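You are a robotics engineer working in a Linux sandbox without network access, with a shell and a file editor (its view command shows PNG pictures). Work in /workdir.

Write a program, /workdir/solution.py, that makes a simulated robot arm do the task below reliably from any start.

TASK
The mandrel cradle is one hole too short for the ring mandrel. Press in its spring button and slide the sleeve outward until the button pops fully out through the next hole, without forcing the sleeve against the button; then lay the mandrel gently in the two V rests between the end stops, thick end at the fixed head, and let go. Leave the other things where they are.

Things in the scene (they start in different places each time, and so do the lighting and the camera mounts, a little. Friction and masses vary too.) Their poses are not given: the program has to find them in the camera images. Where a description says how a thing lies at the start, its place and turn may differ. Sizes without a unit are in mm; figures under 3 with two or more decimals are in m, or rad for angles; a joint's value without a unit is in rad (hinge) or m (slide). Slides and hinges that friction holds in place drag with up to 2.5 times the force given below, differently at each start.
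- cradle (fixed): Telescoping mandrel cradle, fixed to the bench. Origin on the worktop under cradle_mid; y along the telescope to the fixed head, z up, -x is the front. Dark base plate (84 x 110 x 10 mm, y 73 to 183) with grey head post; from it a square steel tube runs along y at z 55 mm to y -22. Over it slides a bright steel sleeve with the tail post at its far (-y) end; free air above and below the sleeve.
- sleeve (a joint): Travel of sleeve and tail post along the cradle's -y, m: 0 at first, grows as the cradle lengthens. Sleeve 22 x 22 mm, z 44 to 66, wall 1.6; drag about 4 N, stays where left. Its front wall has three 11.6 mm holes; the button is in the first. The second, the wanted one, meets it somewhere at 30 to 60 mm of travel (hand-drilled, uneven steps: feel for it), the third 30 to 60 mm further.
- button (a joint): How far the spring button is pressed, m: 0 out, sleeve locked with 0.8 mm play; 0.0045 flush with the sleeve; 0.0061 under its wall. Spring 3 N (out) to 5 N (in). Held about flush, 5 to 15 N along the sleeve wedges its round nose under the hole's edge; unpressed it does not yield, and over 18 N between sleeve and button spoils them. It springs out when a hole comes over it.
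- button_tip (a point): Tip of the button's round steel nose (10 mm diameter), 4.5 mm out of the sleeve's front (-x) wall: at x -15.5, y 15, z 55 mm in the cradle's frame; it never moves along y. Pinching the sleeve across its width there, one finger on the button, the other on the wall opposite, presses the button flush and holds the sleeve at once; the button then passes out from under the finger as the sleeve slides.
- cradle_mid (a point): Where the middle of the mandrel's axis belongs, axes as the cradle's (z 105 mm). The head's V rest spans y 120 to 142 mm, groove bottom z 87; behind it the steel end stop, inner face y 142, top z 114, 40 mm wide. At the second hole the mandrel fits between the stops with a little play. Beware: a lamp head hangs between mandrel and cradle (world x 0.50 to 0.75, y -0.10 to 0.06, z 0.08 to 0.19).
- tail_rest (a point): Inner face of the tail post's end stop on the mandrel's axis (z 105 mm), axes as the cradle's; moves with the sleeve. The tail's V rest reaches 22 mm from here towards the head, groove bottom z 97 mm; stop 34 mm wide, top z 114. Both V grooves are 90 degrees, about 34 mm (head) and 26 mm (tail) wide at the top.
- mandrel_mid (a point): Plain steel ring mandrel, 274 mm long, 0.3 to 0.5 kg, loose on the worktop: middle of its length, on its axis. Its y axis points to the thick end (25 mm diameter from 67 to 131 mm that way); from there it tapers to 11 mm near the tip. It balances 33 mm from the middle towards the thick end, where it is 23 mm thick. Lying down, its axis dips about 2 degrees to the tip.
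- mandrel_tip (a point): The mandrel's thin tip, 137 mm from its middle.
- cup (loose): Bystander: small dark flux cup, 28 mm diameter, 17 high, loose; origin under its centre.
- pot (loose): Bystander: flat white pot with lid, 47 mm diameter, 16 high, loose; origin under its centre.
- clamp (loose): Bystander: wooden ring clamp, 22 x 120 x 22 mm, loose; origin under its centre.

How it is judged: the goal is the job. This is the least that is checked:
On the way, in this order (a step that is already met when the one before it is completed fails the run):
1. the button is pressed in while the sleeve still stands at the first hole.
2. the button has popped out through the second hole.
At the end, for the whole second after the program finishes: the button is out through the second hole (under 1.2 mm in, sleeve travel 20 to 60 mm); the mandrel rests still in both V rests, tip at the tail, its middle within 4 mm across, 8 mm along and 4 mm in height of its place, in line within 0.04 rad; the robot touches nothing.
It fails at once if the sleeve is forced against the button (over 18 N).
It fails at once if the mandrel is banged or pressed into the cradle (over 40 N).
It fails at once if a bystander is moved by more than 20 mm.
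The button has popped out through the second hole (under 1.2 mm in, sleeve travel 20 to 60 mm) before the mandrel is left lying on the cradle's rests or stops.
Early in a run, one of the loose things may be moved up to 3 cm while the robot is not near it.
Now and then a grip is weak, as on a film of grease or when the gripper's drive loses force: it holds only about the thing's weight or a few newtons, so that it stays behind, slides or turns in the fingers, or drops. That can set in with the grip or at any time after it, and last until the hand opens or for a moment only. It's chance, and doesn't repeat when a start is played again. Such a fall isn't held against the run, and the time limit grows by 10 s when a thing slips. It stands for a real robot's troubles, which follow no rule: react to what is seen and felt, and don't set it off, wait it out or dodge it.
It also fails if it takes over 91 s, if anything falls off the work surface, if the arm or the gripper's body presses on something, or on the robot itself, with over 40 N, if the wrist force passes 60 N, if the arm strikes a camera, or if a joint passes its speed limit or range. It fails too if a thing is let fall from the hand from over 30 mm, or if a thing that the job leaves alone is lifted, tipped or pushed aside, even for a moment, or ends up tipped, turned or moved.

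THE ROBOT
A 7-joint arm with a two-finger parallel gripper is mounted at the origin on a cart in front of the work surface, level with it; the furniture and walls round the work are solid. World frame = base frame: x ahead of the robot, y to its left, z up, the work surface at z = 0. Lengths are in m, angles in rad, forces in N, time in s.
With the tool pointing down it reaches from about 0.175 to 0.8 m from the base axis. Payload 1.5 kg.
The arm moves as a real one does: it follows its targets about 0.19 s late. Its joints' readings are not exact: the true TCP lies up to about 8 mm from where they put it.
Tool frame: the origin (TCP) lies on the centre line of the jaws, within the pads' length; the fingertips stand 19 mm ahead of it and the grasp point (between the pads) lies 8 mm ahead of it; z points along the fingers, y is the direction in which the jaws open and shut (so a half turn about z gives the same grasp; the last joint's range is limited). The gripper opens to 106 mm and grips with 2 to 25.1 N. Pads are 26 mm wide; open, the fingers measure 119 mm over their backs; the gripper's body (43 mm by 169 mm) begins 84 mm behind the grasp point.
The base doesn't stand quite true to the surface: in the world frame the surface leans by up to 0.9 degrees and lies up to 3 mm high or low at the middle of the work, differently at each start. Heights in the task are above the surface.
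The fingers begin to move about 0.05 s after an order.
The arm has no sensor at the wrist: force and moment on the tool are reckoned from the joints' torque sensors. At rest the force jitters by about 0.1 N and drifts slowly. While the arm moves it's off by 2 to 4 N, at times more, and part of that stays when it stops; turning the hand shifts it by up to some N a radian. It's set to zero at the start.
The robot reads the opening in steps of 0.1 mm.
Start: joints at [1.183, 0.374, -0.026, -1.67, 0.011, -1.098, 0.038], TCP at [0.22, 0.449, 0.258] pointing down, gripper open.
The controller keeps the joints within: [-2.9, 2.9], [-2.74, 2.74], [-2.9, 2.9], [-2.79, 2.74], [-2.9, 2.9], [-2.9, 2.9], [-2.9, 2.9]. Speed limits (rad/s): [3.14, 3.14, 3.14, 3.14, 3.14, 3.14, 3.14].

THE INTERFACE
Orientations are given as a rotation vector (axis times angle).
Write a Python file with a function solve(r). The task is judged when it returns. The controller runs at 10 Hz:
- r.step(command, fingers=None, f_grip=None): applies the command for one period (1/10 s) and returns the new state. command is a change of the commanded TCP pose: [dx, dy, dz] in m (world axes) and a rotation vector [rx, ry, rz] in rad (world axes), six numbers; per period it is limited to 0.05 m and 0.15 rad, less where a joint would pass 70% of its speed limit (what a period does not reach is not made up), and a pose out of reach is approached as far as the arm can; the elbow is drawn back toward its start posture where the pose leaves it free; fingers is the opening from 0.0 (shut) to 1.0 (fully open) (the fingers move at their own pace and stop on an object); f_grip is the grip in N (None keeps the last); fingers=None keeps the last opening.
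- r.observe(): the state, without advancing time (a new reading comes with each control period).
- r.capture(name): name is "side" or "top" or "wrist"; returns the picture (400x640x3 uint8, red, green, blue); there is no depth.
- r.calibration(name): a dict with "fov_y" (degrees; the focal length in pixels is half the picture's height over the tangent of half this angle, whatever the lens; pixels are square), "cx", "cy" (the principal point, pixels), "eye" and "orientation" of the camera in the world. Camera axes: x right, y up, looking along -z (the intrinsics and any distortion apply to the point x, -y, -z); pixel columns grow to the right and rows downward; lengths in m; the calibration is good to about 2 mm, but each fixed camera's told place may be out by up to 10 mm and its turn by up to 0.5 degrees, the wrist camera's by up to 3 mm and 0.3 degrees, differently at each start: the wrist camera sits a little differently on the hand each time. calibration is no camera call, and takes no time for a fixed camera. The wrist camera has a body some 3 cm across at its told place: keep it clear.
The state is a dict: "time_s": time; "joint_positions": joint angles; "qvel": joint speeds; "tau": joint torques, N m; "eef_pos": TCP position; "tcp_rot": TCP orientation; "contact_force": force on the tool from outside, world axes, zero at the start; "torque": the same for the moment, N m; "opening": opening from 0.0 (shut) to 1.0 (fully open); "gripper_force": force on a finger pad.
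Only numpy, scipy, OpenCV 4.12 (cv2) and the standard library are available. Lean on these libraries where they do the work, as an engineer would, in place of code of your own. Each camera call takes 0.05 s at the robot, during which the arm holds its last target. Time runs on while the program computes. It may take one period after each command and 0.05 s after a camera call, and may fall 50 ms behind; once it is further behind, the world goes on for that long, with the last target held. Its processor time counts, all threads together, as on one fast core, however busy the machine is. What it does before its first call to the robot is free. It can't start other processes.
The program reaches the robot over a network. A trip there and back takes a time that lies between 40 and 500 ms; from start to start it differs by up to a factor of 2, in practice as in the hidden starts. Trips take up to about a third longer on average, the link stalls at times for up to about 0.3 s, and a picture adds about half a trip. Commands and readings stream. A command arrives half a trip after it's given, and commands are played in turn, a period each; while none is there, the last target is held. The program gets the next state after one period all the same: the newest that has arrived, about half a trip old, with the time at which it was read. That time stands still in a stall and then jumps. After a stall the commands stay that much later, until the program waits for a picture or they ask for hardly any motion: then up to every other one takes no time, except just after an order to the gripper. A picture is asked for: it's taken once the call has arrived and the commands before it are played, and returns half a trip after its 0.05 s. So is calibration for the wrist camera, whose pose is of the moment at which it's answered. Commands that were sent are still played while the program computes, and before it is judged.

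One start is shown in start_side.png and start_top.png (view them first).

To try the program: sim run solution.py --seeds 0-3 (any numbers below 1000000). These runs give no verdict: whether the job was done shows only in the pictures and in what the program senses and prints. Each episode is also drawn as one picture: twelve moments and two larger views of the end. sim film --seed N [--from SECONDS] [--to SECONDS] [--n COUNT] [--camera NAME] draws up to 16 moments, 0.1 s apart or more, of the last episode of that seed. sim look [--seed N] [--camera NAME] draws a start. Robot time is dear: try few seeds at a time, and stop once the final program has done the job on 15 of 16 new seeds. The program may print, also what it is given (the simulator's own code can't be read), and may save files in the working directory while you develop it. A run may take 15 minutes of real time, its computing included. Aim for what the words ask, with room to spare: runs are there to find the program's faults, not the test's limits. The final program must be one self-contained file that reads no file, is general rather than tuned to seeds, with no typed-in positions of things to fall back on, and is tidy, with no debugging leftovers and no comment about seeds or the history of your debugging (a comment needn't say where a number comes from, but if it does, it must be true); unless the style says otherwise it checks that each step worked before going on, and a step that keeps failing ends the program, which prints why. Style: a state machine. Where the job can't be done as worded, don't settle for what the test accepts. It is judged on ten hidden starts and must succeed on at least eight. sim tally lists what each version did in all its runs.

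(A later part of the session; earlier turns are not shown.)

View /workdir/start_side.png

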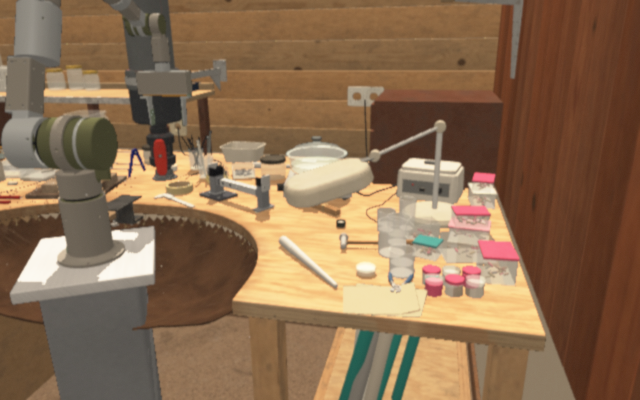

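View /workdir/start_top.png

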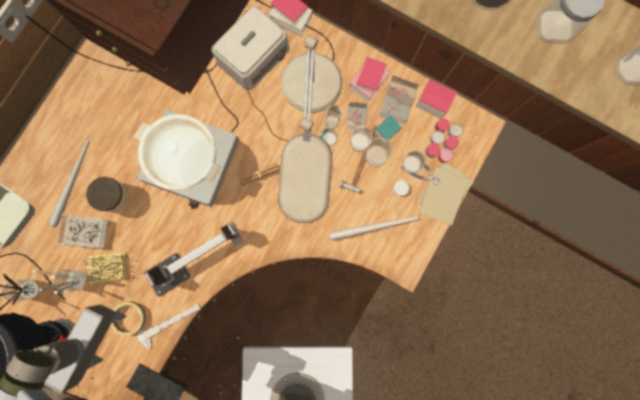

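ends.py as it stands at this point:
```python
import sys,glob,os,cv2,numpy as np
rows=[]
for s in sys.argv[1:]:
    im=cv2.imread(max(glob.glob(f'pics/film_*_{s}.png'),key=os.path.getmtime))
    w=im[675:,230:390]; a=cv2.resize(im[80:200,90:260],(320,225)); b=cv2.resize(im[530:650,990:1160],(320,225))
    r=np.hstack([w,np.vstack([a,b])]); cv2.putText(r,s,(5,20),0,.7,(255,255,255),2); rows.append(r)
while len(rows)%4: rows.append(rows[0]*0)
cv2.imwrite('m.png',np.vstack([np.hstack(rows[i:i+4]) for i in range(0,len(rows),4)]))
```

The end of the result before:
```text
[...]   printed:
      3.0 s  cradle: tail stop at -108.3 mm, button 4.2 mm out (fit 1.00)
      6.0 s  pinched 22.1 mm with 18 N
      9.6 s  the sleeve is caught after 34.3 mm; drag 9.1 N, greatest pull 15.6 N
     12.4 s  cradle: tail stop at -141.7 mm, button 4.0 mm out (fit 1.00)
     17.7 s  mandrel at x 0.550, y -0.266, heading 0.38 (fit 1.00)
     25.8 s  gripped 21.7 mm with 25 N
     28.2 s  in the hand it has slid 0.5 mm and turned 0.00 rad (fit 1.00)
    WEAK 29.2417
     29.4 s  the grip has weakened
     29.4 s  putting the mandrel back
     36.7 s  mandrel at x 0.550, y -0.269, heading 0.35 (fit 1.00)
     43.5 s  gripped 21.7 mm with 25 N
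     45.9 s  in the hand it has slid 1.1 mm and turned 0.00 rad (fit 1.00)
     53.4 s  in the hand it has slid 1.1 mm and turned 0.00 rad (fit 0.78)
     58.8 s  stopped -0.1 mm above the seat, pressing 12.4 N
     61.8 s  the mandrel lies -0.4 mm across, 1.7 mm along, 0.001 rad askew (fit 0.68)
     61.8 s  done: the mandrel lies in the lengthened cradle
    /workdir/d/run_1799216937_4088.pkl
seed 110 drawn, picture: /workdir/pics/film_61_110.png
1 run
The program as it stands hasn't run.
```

```bash
cd /workdir && sim tally | tail -2; sim run solution.py --seeds 400-403 | grep -v drawn; sim run solution.py --seeds 404-407 | grep -v drawn; sim tally | tail -1
```

```text
version 22, dev_a.py: 1 runs, on seeds 110; peak wrist force 16 N, highest fall 0 mm, largest shift of a thing to be left alone 0 mm
The program as it stands hasn't run.
seed 400: ran (41.21 s, 1.29 s of it while the program computed)
  peaks (forces smoothed over 0.04 s; joint_speed as a share of its limit): {'wrist_N': 15.55, 'joint_speed': 0.57}
  printed:
      3.3 s  cradle: tail stop at -107.7 mm, button 4.3 mm out (fit 1.00)
      6.5 s  pinched 21.9 mm with 18 N
     10.2 s  the sleeve is caught after 34.2 mm; drag 10.1 N, greatest pull 15.4 N
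     13.3 s  cradle: tail stop at -142.5 mm, button 4.4 mm out (fit 1.00)
     17.2 s  mandrel at x 0.475, y -0.167, heading 1.98 (fit 1.00)
     24.4 s  gripped 21.4 mm with 25 N
     26.9 s  in the hand it has slid 1.8 mm and turned 0.01 rad (fit 1.00)
     31.9 s  in the hand it has slid 1.3 mm and turned 0.02 rad (fit 0.88)
     36.8 s  stopped 0.9 mm above the seat, pressing 12.2 N
     39.8 s  the mandrel lies -0.3 mm across, 2.2 mm along, 0.000 rad askew (fit 0.81)
     39.8 s  done: the mandrel lies in the lengthened cradle
seed 401: ran (51.85 s, 1.42 s of it while the program computed)
  peaks (forces smoothed over 0.04 s; joint_speed as a share of its limit): {'wrist_N': 14.04, 'joint_speed': 0.55}
  printed:
      3.7 s  cradle: tail stop at -108.5 mm, button 4.4 mm out (fit 1.00)
      6.7 s  pinched 21.9 mm with 18 N
      9.7 s  the sleeve is caught after 33.7 mm; drag 5.4 N, greatest pull 12.3 N
     12.7 s  cradle: tail stop at -142.3 mm, button 4.5 mm out (fit 1.00)
     19.3 s  mandrel at x 0.529, y -0.255, heading -2.06 (fit 1.00)
     28.6 s  gripped 21.9 mm with 25 N
     31.6 s  in the hand it has slid 0.3 mm and turned 0.02 rad (fit 1.00)
     42.0 s  in the hand it has slid 1.0 mm and turned 0.03 rad (fit 0.86)
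     47.6 s  stopped -0.4 mm above the seat, pressing 11.6 N
     50.5 s  the mandrel lies 0.0 mm across, 3.2 mm along, 0.001 rad askew (fit 1.00)
     50.5 s  done: the mandrel lies in the lengthened cradle
seed 402: ran (46.37 s, 1.33 s of it while the program computed)
  peaks (forces smoothed over 0.04 s; joint_speed as a share of its limit): {'wrist_N': 14.48, 'joint_speed': 0.59}
  printed:
      3.0 s  cradle: tail stop at -108.3 mm, button 4.2 mm out (fit 1.00)
      6.1 s  pinched 21.9 mm with 18 N
      9.8 s  the sleeve is caught after 33.7 mm; drag 10.2 N, greatest pull 15.4 N
     12.7 s  cradle: tail stop at -142.2 mm, button 4.4 mm out (fit 1.00)
     18.1 s  mandrel at x 0.542, y -0.271, heading 0.23 (fit 1.00)
     26.4 s  gripped 21.7 mm with 25 N
     29.0 s  in the hand it has slid 0.8 mm and turned 0.01 rad (fit 1.00)
     36.7 s  in the hand it has slid 0.6 mm and turned 0.03 rad (fit 0.78)
     42.1 s  stopped 0.0 mm above the seat, pressing 11.0 N
     45.0 s  the mandrel lies 0.1 mm across, 2.0 mm along, 0.000 rad askew (fit 1.00)
     45.0 s  done: the mandrel lies in the lengthened cradle
seed 403: ran (63.05 s, 1.54 s of it while the program computed)
  peaks (forces smoothed over 0.04 s; joint_speed as a share of its limit): {'wrist_N': 15.98, 'joint_speed': 0.59}
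  printed:
      3.3 s  cradle: tail stop at -108.7 mm, button 4.2 mm out (fit 1.00)
      6.7 s  pinched 22.0 mm with 18 N
     10.5 s  the sleeve is caught after 33.9 mm; drag 8.1 N, greatest pull 14.0 N
     13.5 s  cradle: tail stop at -142.5 mm, button 4.4 mm out (fit 1.00)
     18.7 s  mandrel at x 0.501, y -0.146, heading 1.98 (fit 1.00)
     28.3 s  gripped 20.0 mm with 25 N
     28.3 s  drawing the mandrel out to where it can be grasped
     37.4 s  mandrel at x 0.485, y -0.180, heading 1.98 (fit 1.00)
     45.4 s  gripped 22.0 mm with 25 N
     47.9 s  in the hand it has slid 1.1 mm and turned 0.00 rad (fit 1.00)
     53.6 s  in the hand it has slid 1.4 mm and turned 0.01 rad (fit 0.83)
     58.6 s  stopped 0.8 mm above the seat, pressing 11.7 N
     61.7 s  the mandrel lies 0.9 mm across, 1.5 mm along, 0.001 rad askew (fit 0.93)
     61.7 s  done: the mandrel lies in the lengthened cradle
4 run
seed 404: ran (64.56 s, 1.68 s of it while the program computed)
  peaks (forces smoothed over 0.04 s; joint_speed as a share of its limit): {'wrist_N': 15.16, 'joint_speed': 0.57}
  printed:
      3.2 s  cradle: tail stop at -107.9 mm, button 4.1 mm out (fit 1.00)
      6.6 s  pinched 22.0 mm with 18 N
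     10.1 s  the sleeve is caught after 34.1 mm; drag 8.3 N, greatest pull 13.4 N
     13.1 s  cradle: tail stop at -142.0 mm, button 4.0 mm out (fit 1.00)
     20.2 s  mandrel at x 0.499, y -0.146, heading 1.00 (fit 1.00)
     31.5 s  gripped 20.5 mm with 25 N
     31.5 s  drawing the mandrel out to where it can be grasped
     36.4 s  mandrel at x 0.482, y -0.182, heading 1.00 (fit 1.00)
     43.8 s  gripped 21.7 mm with 25 N
     47.1 s  in the hand it has slid 0.2 mm and turned 0.01 rad (fit 1.00)
     54.5 s  in the hand it has slid 0.6 mm and turned 0.02 rad (fit 0.91)
     60.1 s  stopped -0.6 mm above the seat, pressing 10.6 N
     63.2 s  the mandrel lies -0.1 mm across, 0.6 mm along, -0.000 rad askew (fit 1.00)
     63.2 s  done: the mandrel lies in the lengthened cradle
seed 405: ran (48.68 s, 1.42 s of it while the program computed)
  peaks (forces smoothed over 0.04 s; joint_speed as a share of its limit): {'wrist_N': 14.88, 'joint_speed': 0.56}
  printed:
      3.8 s  cradle: tail stop at -108.8 mm, button 4.3 mm out (fit 1.00)
      7.0 s  pinched 22.0 mm with 18 N
     10.1 s  the sleeve is caught after 34.0 mm; drag 6.4 N, greatest pull 13.8 N
     13.0 s  cradle: tail stop at -143.2 mm, button 4.0 mm out (fit 1.00)
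     18.2 s  mandrel at x 0.518, y -0.190, heading 1.23 (fit 1.00)
     28.8 s  gripped 22.1 mm with 25 N
     32.2 s  in the hand it has slid 0.7 mm and turned 0.01 rad (fit 0.97)
     38.8 s  in the hand it has slid 1.0 mm and turned 0.05 rad (fit 0.86)
     44.1 s  stopped -0.1 mm above the seat, pressing 10.7 N
     47.3 s  the mandrel lies 0.5 mm across, -0.5 mm along, 0.000 rad askew (fit 1.00)
     47.3 s  done: the mandrel lies in the lengthened cradle
seed 406: ran (47.9 s, 1.38 s of it while the program computed)
  peaks (forces smoothed over 0.04 s; joint_speed as a share of its limit): {'wrist_N': 17.99, 'joint_speed': 0.62}
  printed:
      3.0 s  cradle: tail stop at -108.4 mm, button 4.4 mm out (fit 1.00)
      6.0 s  pinched 22.0 mm with 18 N
     10.0 s  the sleeve is caught after 33.6 mm; drag 12.0 N, greatest pull 17.3 N
     13.0 s  cradle: tail stop at -142.1 mm, button 4.4 mm out (fit 1.00)
     19.4 s  mandrel at x 0.539, y -0.164, heading 1.34 (fit 1.00)
     28.6 s  gripped 21.5 mm with 25 N
     32.4 s  in the hand it has slid 0.5 mm and turned 0.02 rad (fit 1.00)
     38.3 s  in the hand it has slid 0.6 mm and turned 0.04 rad (fit 0.86)
     43.5 s  stopped 0.3 mm above the seat, pressing 11.1 N
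     46.5 s  the mandrel lies 0.5 mm across, -1.2 mm along, 0.001 rad askew (fit 1.00)
     46.5 s  done: the mandrel lies in the lengthened cradle
seed 407: ran (47.48 s, 1.36 s of it while the program computed)
  peaks (forces smoothed over 0.04 s; joint_speed as a share of its limit): {'wrist_N': 14.22, 'joint_speed': 0.56}
  printed:
      3.3 s  cradle: tail stop at -108.0 mm, button 4.2 mm out (fit 1.00)
      6.3 s  pinched 21.9 mm with 18 N
      9.3 s  the sleeve is caught after 34.5 mm; drag 8.0 N, greatest pull 13.3 N
     12.3 s  cradle: tail stop at -142.6 mm, button 4.2 mm out (fit 1.00)
     19.0 s  mandrel at x 0.509, y -0.183, heading 1.18 (fit 1.00)
     28.3 s  gripped 21.6 mm with 25 N
     31.6 s  in the hand it has slid 0.8 mm and turned 0.00 rad (fit 1.00)
     37.5 s  in the hand it has slid 1.5 mm and turned 0.14 rad (fit 0.94)
     43.0 s  stopped -0.5 mm above the seat, pressing 11.5 N
     46.1 s  the mandrel lies 0.5 mm across, 1.2 mm along, 0.001 rad askew (fit 0.96)
     46.1 s  done: the mandrel lies in the lengthened cradle
4 run
version 23, solution.py as it stands: 8 runs, on seeds 400-407; peak wrist force 18 N, highest fall 0 mm, largest shift of a thing to be left alone 0 mm
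```

```bash
cd /workdir && sim run solution.py --seeds 408-411 | grep -v drawn; sim run solution.py --seeds 412-415 | grep -v drawn; sim tally | tail -1; python3 ends.py 400 401 402 403 404 405 406 407; cp m.png m1.png; python3 ends.py 408 409 410 411 412 413 414 415; cp m.png m2.png
```

```text
seed 408: ran (47.18 s, 1.3 s of it while the program computed)
  peaks (forces smoothed over 0.04 s; joint_speed as a share of its limit): {'wrist_N': 12.88, 'joint_speed': 0.58}
  printed:
      3.0 s  cradle: tail stop at -107.5 mm, button 4.5 mm out (fit 1.00)
      5.8 s  pinched 21.9 mm with 18 N
      9.3 s  the sleeve is caught after 34.1 mm; drag 7.5 N, greatest pull 12.0 N
     12.2 s  cradle: tail stop at -141.6 mm, button 4.4 mm out (fit 1.00)
     16.8 s  mandrel at x 0.533, y -0.182, heading 2.08 (fit 1.00)
     28.9 s  gripped 21.8 mm with 25 N
     31.9 s  in the hand it has slid 1.8 mm and turned 0.00 rad (fit 0.97)
     37.0 s  in the hand it has slid 0.2 mm and turned 0.10 rad (fit 0.91)
     42.8 s  stopped -0.7 mm above the seat, pressing 11.5 N
     45.8 s  the mandrel lies 1.4 mm across, -0.7 mm along, -0.000 rad askew (fit 0.67)
     45.8 s  done: the mandrel lies in the lengthened cradle
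seed 409: ran (48.69 s, 1.3 s of it while the program computed)
  peaks (forces smoothed over 0.04 s; joint_speed as a share of its limit): {'wrist_N': 14.37, 'joint_speed': 0.59}
  printed:
      3.0 s  cradle: tail stop at -107.6 mm, button 4.4 mm out (fit 1.00)
      6.1 s  pinched 22.0 mm with 18 N
      9.4 s  the sleeve is caught after 34.4 mm; drag 7.3 N, greatest pull 12.2 N
     12.3 s  cradle: tail stop at -142.5 mm, button 4.4 mm out (fit 1.00)
     17.9 s  mandrel at x 0.515, y -0.273, heading -0.20 (fit 0.96)
     28.5 s  gripped 21.7 mm with 25 N
     31.0 s  in the hand it has slid 0.0 mm and turned 0.00 rad (fit 1.00)
     38.9 s  in the hand it has slid 0.8 mm and turned 0.00 rad (fit 0.86)
     44.4 s  stopped -0.3 mm above the seat, pressing 11.7 N
     47.4 s  the mandrel lies 0.1 mm across, 2.4 mm along, 0.001 rad askew (fit 1.00)
     47.4 s  done: the mandrel lies in the lengthened cradle
seed 410: ran (49.35 s, 1.39 s of it while the program computed)
  peaks (forces smoothed over 0.04 s; joint_speed as a share of its limit): {'wrist_N': 15.22, 'joint_speed': 0.53}
  printed:
      3.0 s  cradle: tail stop at -108.0 mm, button 4.1 mm out (fit 1.00)
      6.2 s  pinched 22.0 mm with 18 N
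      9.9 s  the sleeve is caught after 34.1 mm; drag 8.5 N, greatest pull 14.1 N
     12.6 s  cradle: tail stop at -142.4 mm, button 4.4 mm out (fit 1.00)
     19.1 s  mandrel at x 0.509, y -0.328, heading -1.85 (fit 1.00)
     27.9 s  gripped 21.7 mm with 25 N
     30.4 s  in the hand it has slid 0.7 mm and turned 0.02 rad (fit 0.98)
     39.7 s  in the hand it has slid 0.5 mm and turned 0.02 rad (fit 0.89)
     45.1 s  stopped -0.2 mm above the seat, pressing 10.5 N
     48.0 s  the mandrel lies 0.0 mm across, 2.9 mm along, 0.000 rad askew (fit 0.96)
     48.0 s  done: the mandrel lies in the lengthened cradle
seed 411: ran (63.18 s, 1.53 s of it while the program computed)
  peaks (forces smoothed over 0.04 s; joint_speed as a share of its limit): {'wrist_N': 11.97, 'joint_speed': 0.57}
  printed:
      4.0 s  cradle: tail stop at -108.9 mm, button 4.4 mm out (fit 1.00)
      7.0 s  pinched 21.9 mm with 18 N
     10.2 s  the sleeve is caught after 33.6 mm; drag 7.3 N, greatest pull 13.5 N
     13.2 s  cradle: tail stop at -142.9 mm, button 4.4 mm out (fit 1.00)
     19.7 s  mandrel at x 0.508, y -0.135, heading 1.93 (fit 1.00)
     29.0 s  gripped 19.3 mm with 25 N
     29.0 s  drawing the mandrel out to where it can be grasped
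     37.9 s  mandrel at x 0.484, y -0.186, heading 1.93 (fit 1.00)
     46.1 s  gripped 21.9 mm with 25 N
     48.6 s  in the hand it has slid 1.9 mm and turned 0.01 rad (fit 1.00)
     53.7 s  in the hand it has slid 1.4 mm and turned 0.03 rad (fit 0.90)
     58.8 s  stopped 0.8 mm above the seat, pressing 11.0 N
     61.8 s  the mandrel lies -0.2 mm across, 1.2 mm along, 0.002 rad askew (fit 0.64)
     61.8 s  done: the mandrel lies in the lengthened cradle
4 run
seed 412: ran (48.68 s, 1.41 s of it while the program computed)
  peaks (forces smoothed over 0.04 s; joint_speed as a share of its limit): {'wrist_N': 16.87, 'joint_speed': 0.48}
  printed:
      3.1 s  cradle: tail stop at -108.1 mm, button 4.1 mm out (fit 1.00)
      5.9 s  pinched 22.0 mm with 18 N
     12.7 s  the sleeve is caught after 34.0 mm; drag 10.6 N, greatest pull 15.2 N
     15.6 s  cradle: tail stop at -141.9 mm, button 4.1 mm out (fit 1.00)
     21.0 s  mandrel at x 0.535, y -0.304, heading 0.13 (fit 1.00)
     28.7 s  gripped 21.7 mm with 25 N
     31.3 s  in the hand it has slid 0.7 mm and turned 0.01 rad (fit 1.00)
     39.0 s  in the hand it has slid 0.2 mm and turned 0.03 rad (fit 0.85)
     44.4 s  stopped 0.1 mm above the seat, pressing 10.8 N
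     47.3 s  the mandrel lies 0.1 mm across, 1.6 mm along, 0.000 rad askew (fit 0.88)
     47.3 s  done: the mandrel lies in the lengthened cradle
seed 413: ran (42.23 s, 1.27 s of it while the program computed)
  peaks (forces smoothed over 0.04 s; joint_speed as a share of its limit): {'wrist_N': 12.63, 'joint_speed': 0.54}
  printed:
      3.1 s  cradle: tail stop at -108.8 mm, button 4.2 mm out (fit 1.00)
      6.2 s  pinched 21.9 mm with 18 N
      9.6 s  the sleeve is caught after 33.5 mm; drag 6.8 N, greatest pull 10.9 N
     12.4 s  cradle: tail stop at -142.6 mm, button 4.3 mm out (fit 1.00)
     17.2 s  mandrel at x 0.474, y -0.220, heading 1.86 (fit 1.00)
     24.2 s  gripped 22.0 mm with 25 N
     26.9 s  in the hand it has slid 0.2 mm and turned 0.01 rad (fit 1.00)
     32.3 s  in the hand it has slid 0.9 mm and turned 0.03 rad (fit 0.90)
     37.9 s  stopped -0.1 mm above the seat, pressing 10.9 N
     40.9 s  the mandrel lies -0.2 mm across, 1.2 mm along, 0.001 rad askew (fit 1.00)
     40.9 s  done: the mandrel lies in the lengthened cradle
seed 414: ran (60.24 s, 1.57 s of it while the program computed)
  peaks (forces smoothed over 0.04 s; joint_speed as a share of its limit): {'wrist_N': 17.21, 'joint_speed': 0.6}
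  printed:
      3.0 s  cradle: tail stop at -108.2 mm, button 4.0 mm out (fit 1.00)
      6.1 s  pinched 21.9 mm with 18 N
      9.9 s  the sleeve is caught after 34.1 mm; drag 10.7 N, greatest pull 17.2 N
     12.9 s  cradle: tail stop at -142.8 mm, button 4.1 mm out (fit 1.00)
     18.9 s  mandrel at x 0.472, y -0.134, heading 1.36 (fit 1.00)
     28.5 s  gripped 20.5 mm with 25 N
     28.5 s  drawing the mandrel out to where it can be grasped
     33.2 s  mandrel at x 0.465, y -0.173, heading 1.36 (fit 1.00)
     40.9 s  gripped 21.8 mm with 25 N
     44.2 s  in the hand it has slid 1.5 mm and turned 0.01 rad (fit 0.97)
     50.4 s  in the hand it has slid 0.7 mm and turned 0.12 rad (fit 0.79)
     55.9 s  stopped -0.3 mm above the seat, pressing 11.3 N
     58.9 s  the mandrel lies 0.5 mm across, -0.9 mm along, 0.002 rad askew (fit 1.00)
     58.9 s  done: the mandrel lies in the lengthened cradle
seed 415: ran (48.84 s, 1.36 s of it while the program computed)
  peaks (forces smoothed over 0.04 s; joint_speed as a share of its limit): {'wrist_N': 14.94, 'joint_speed': 0.6}
  printed:
      3.1 s  cradle: tail stop at -107.8 mm, button 4.2 mm out (fit 1.00)
      6.1 s  pinched 22.0 mm with 18 N
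      9.3 s  the sleeve is caught after 34.1 mm; drag 5.5 N, greatest pull 11.5 N
     12.2 s  cradle: tail stop at -142.2 mm, button 4.3 mm out (fit 1.00)
     18.2 s  mandrel at x 0.491, y -0.174, heading -1.25 (fit 1.00)
     27.6 s  gripped 21.9 mm with 25 N
     30.0 s  in the hand it has slid 0.5 mm and turned 0.01 rad (fit 1.00)
     38.9 s  in the hand it has slid 0.2 mm and turned 0.02 rad (fit 1.00)
     44.5 s  stopped -0.6 mm above the seat, pressing 11.8 N
     47.5 s  the mandrel lies -0.1 mm across, 2.5 mm along, 0.001 rad askew (fit 0.96)
     47.5 s  done: the mandrel lies in the lengthened cradle
4 run
version 23, solution.py as it stands: 16 runs, on seeds 400-415; peak wrist force 18 N, highest fall 0 mm, largest shift of a thing to be left alone 0 mm
```

View /workdir/m1.png

View /workdir/m2.png

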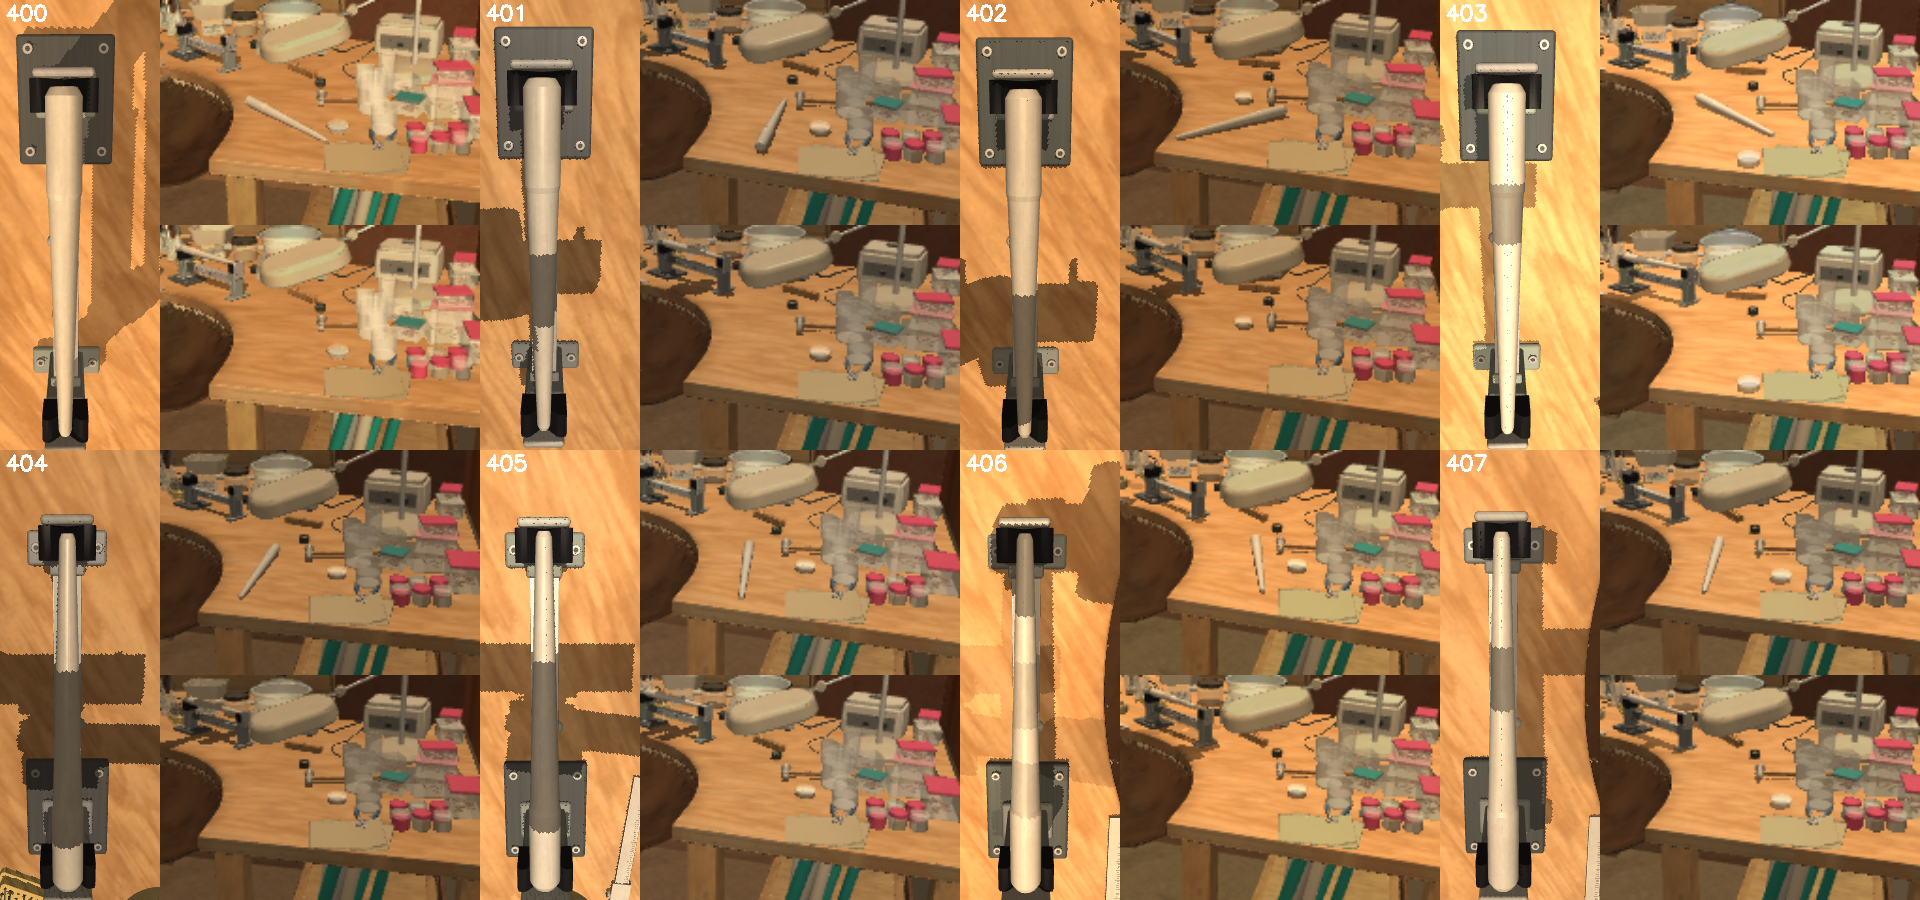

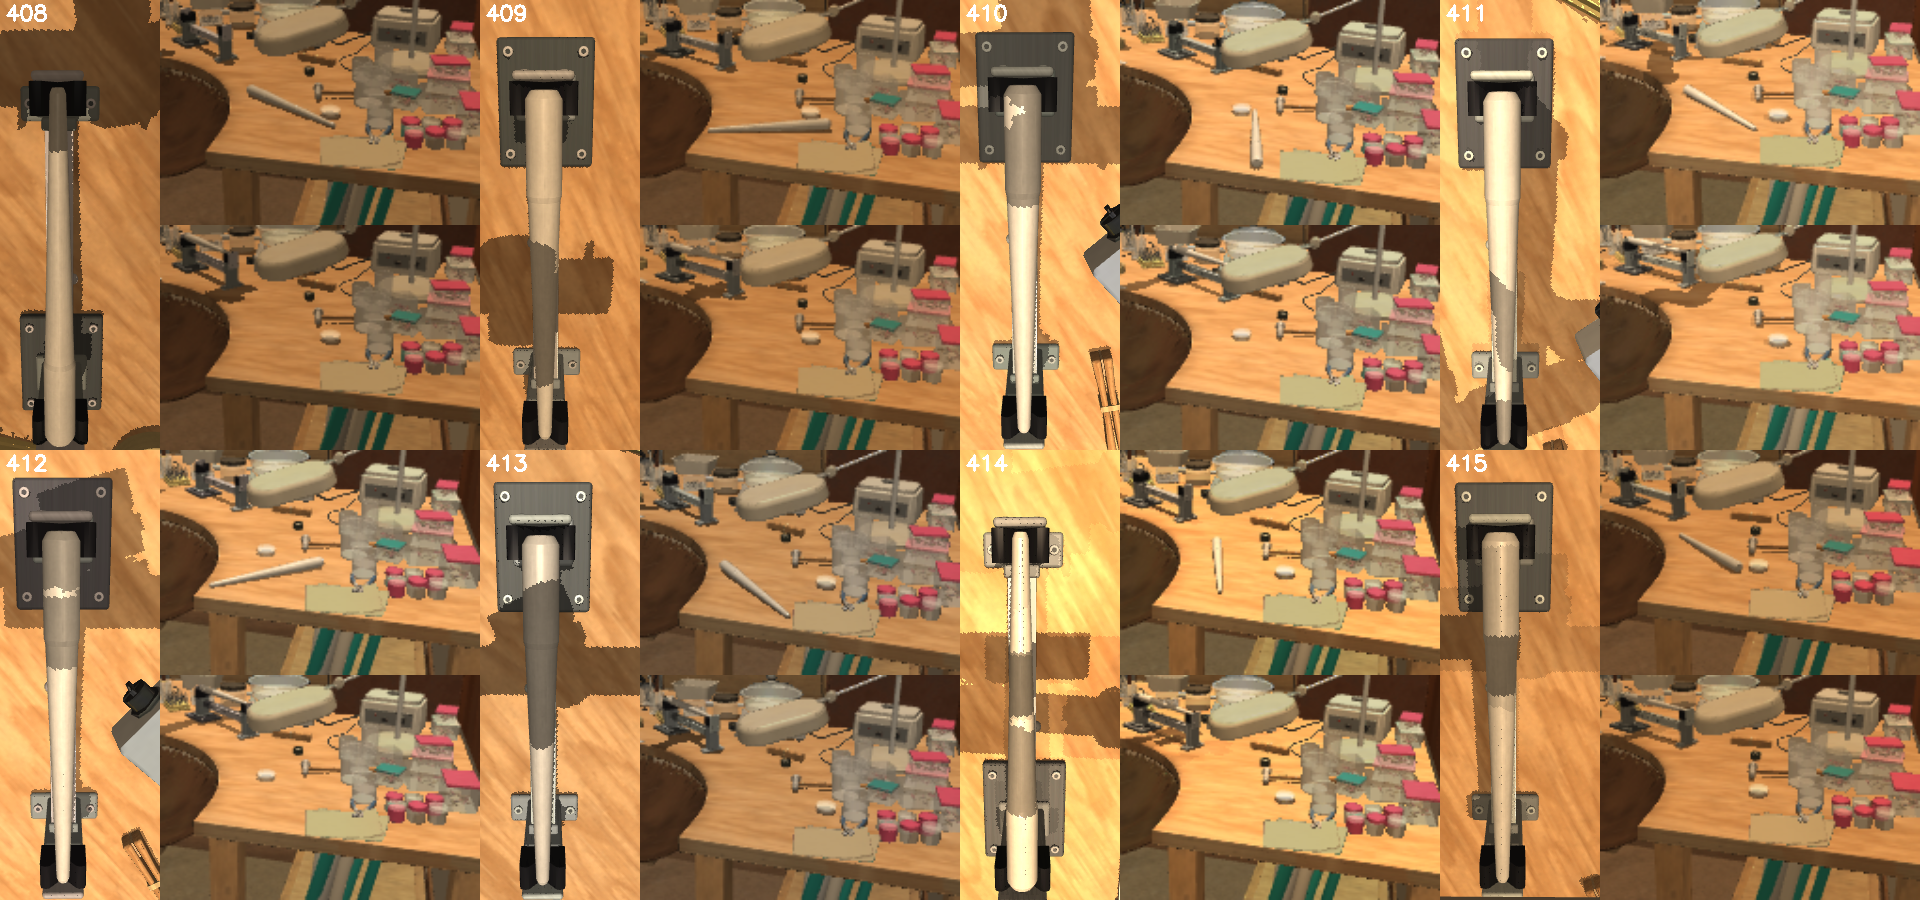

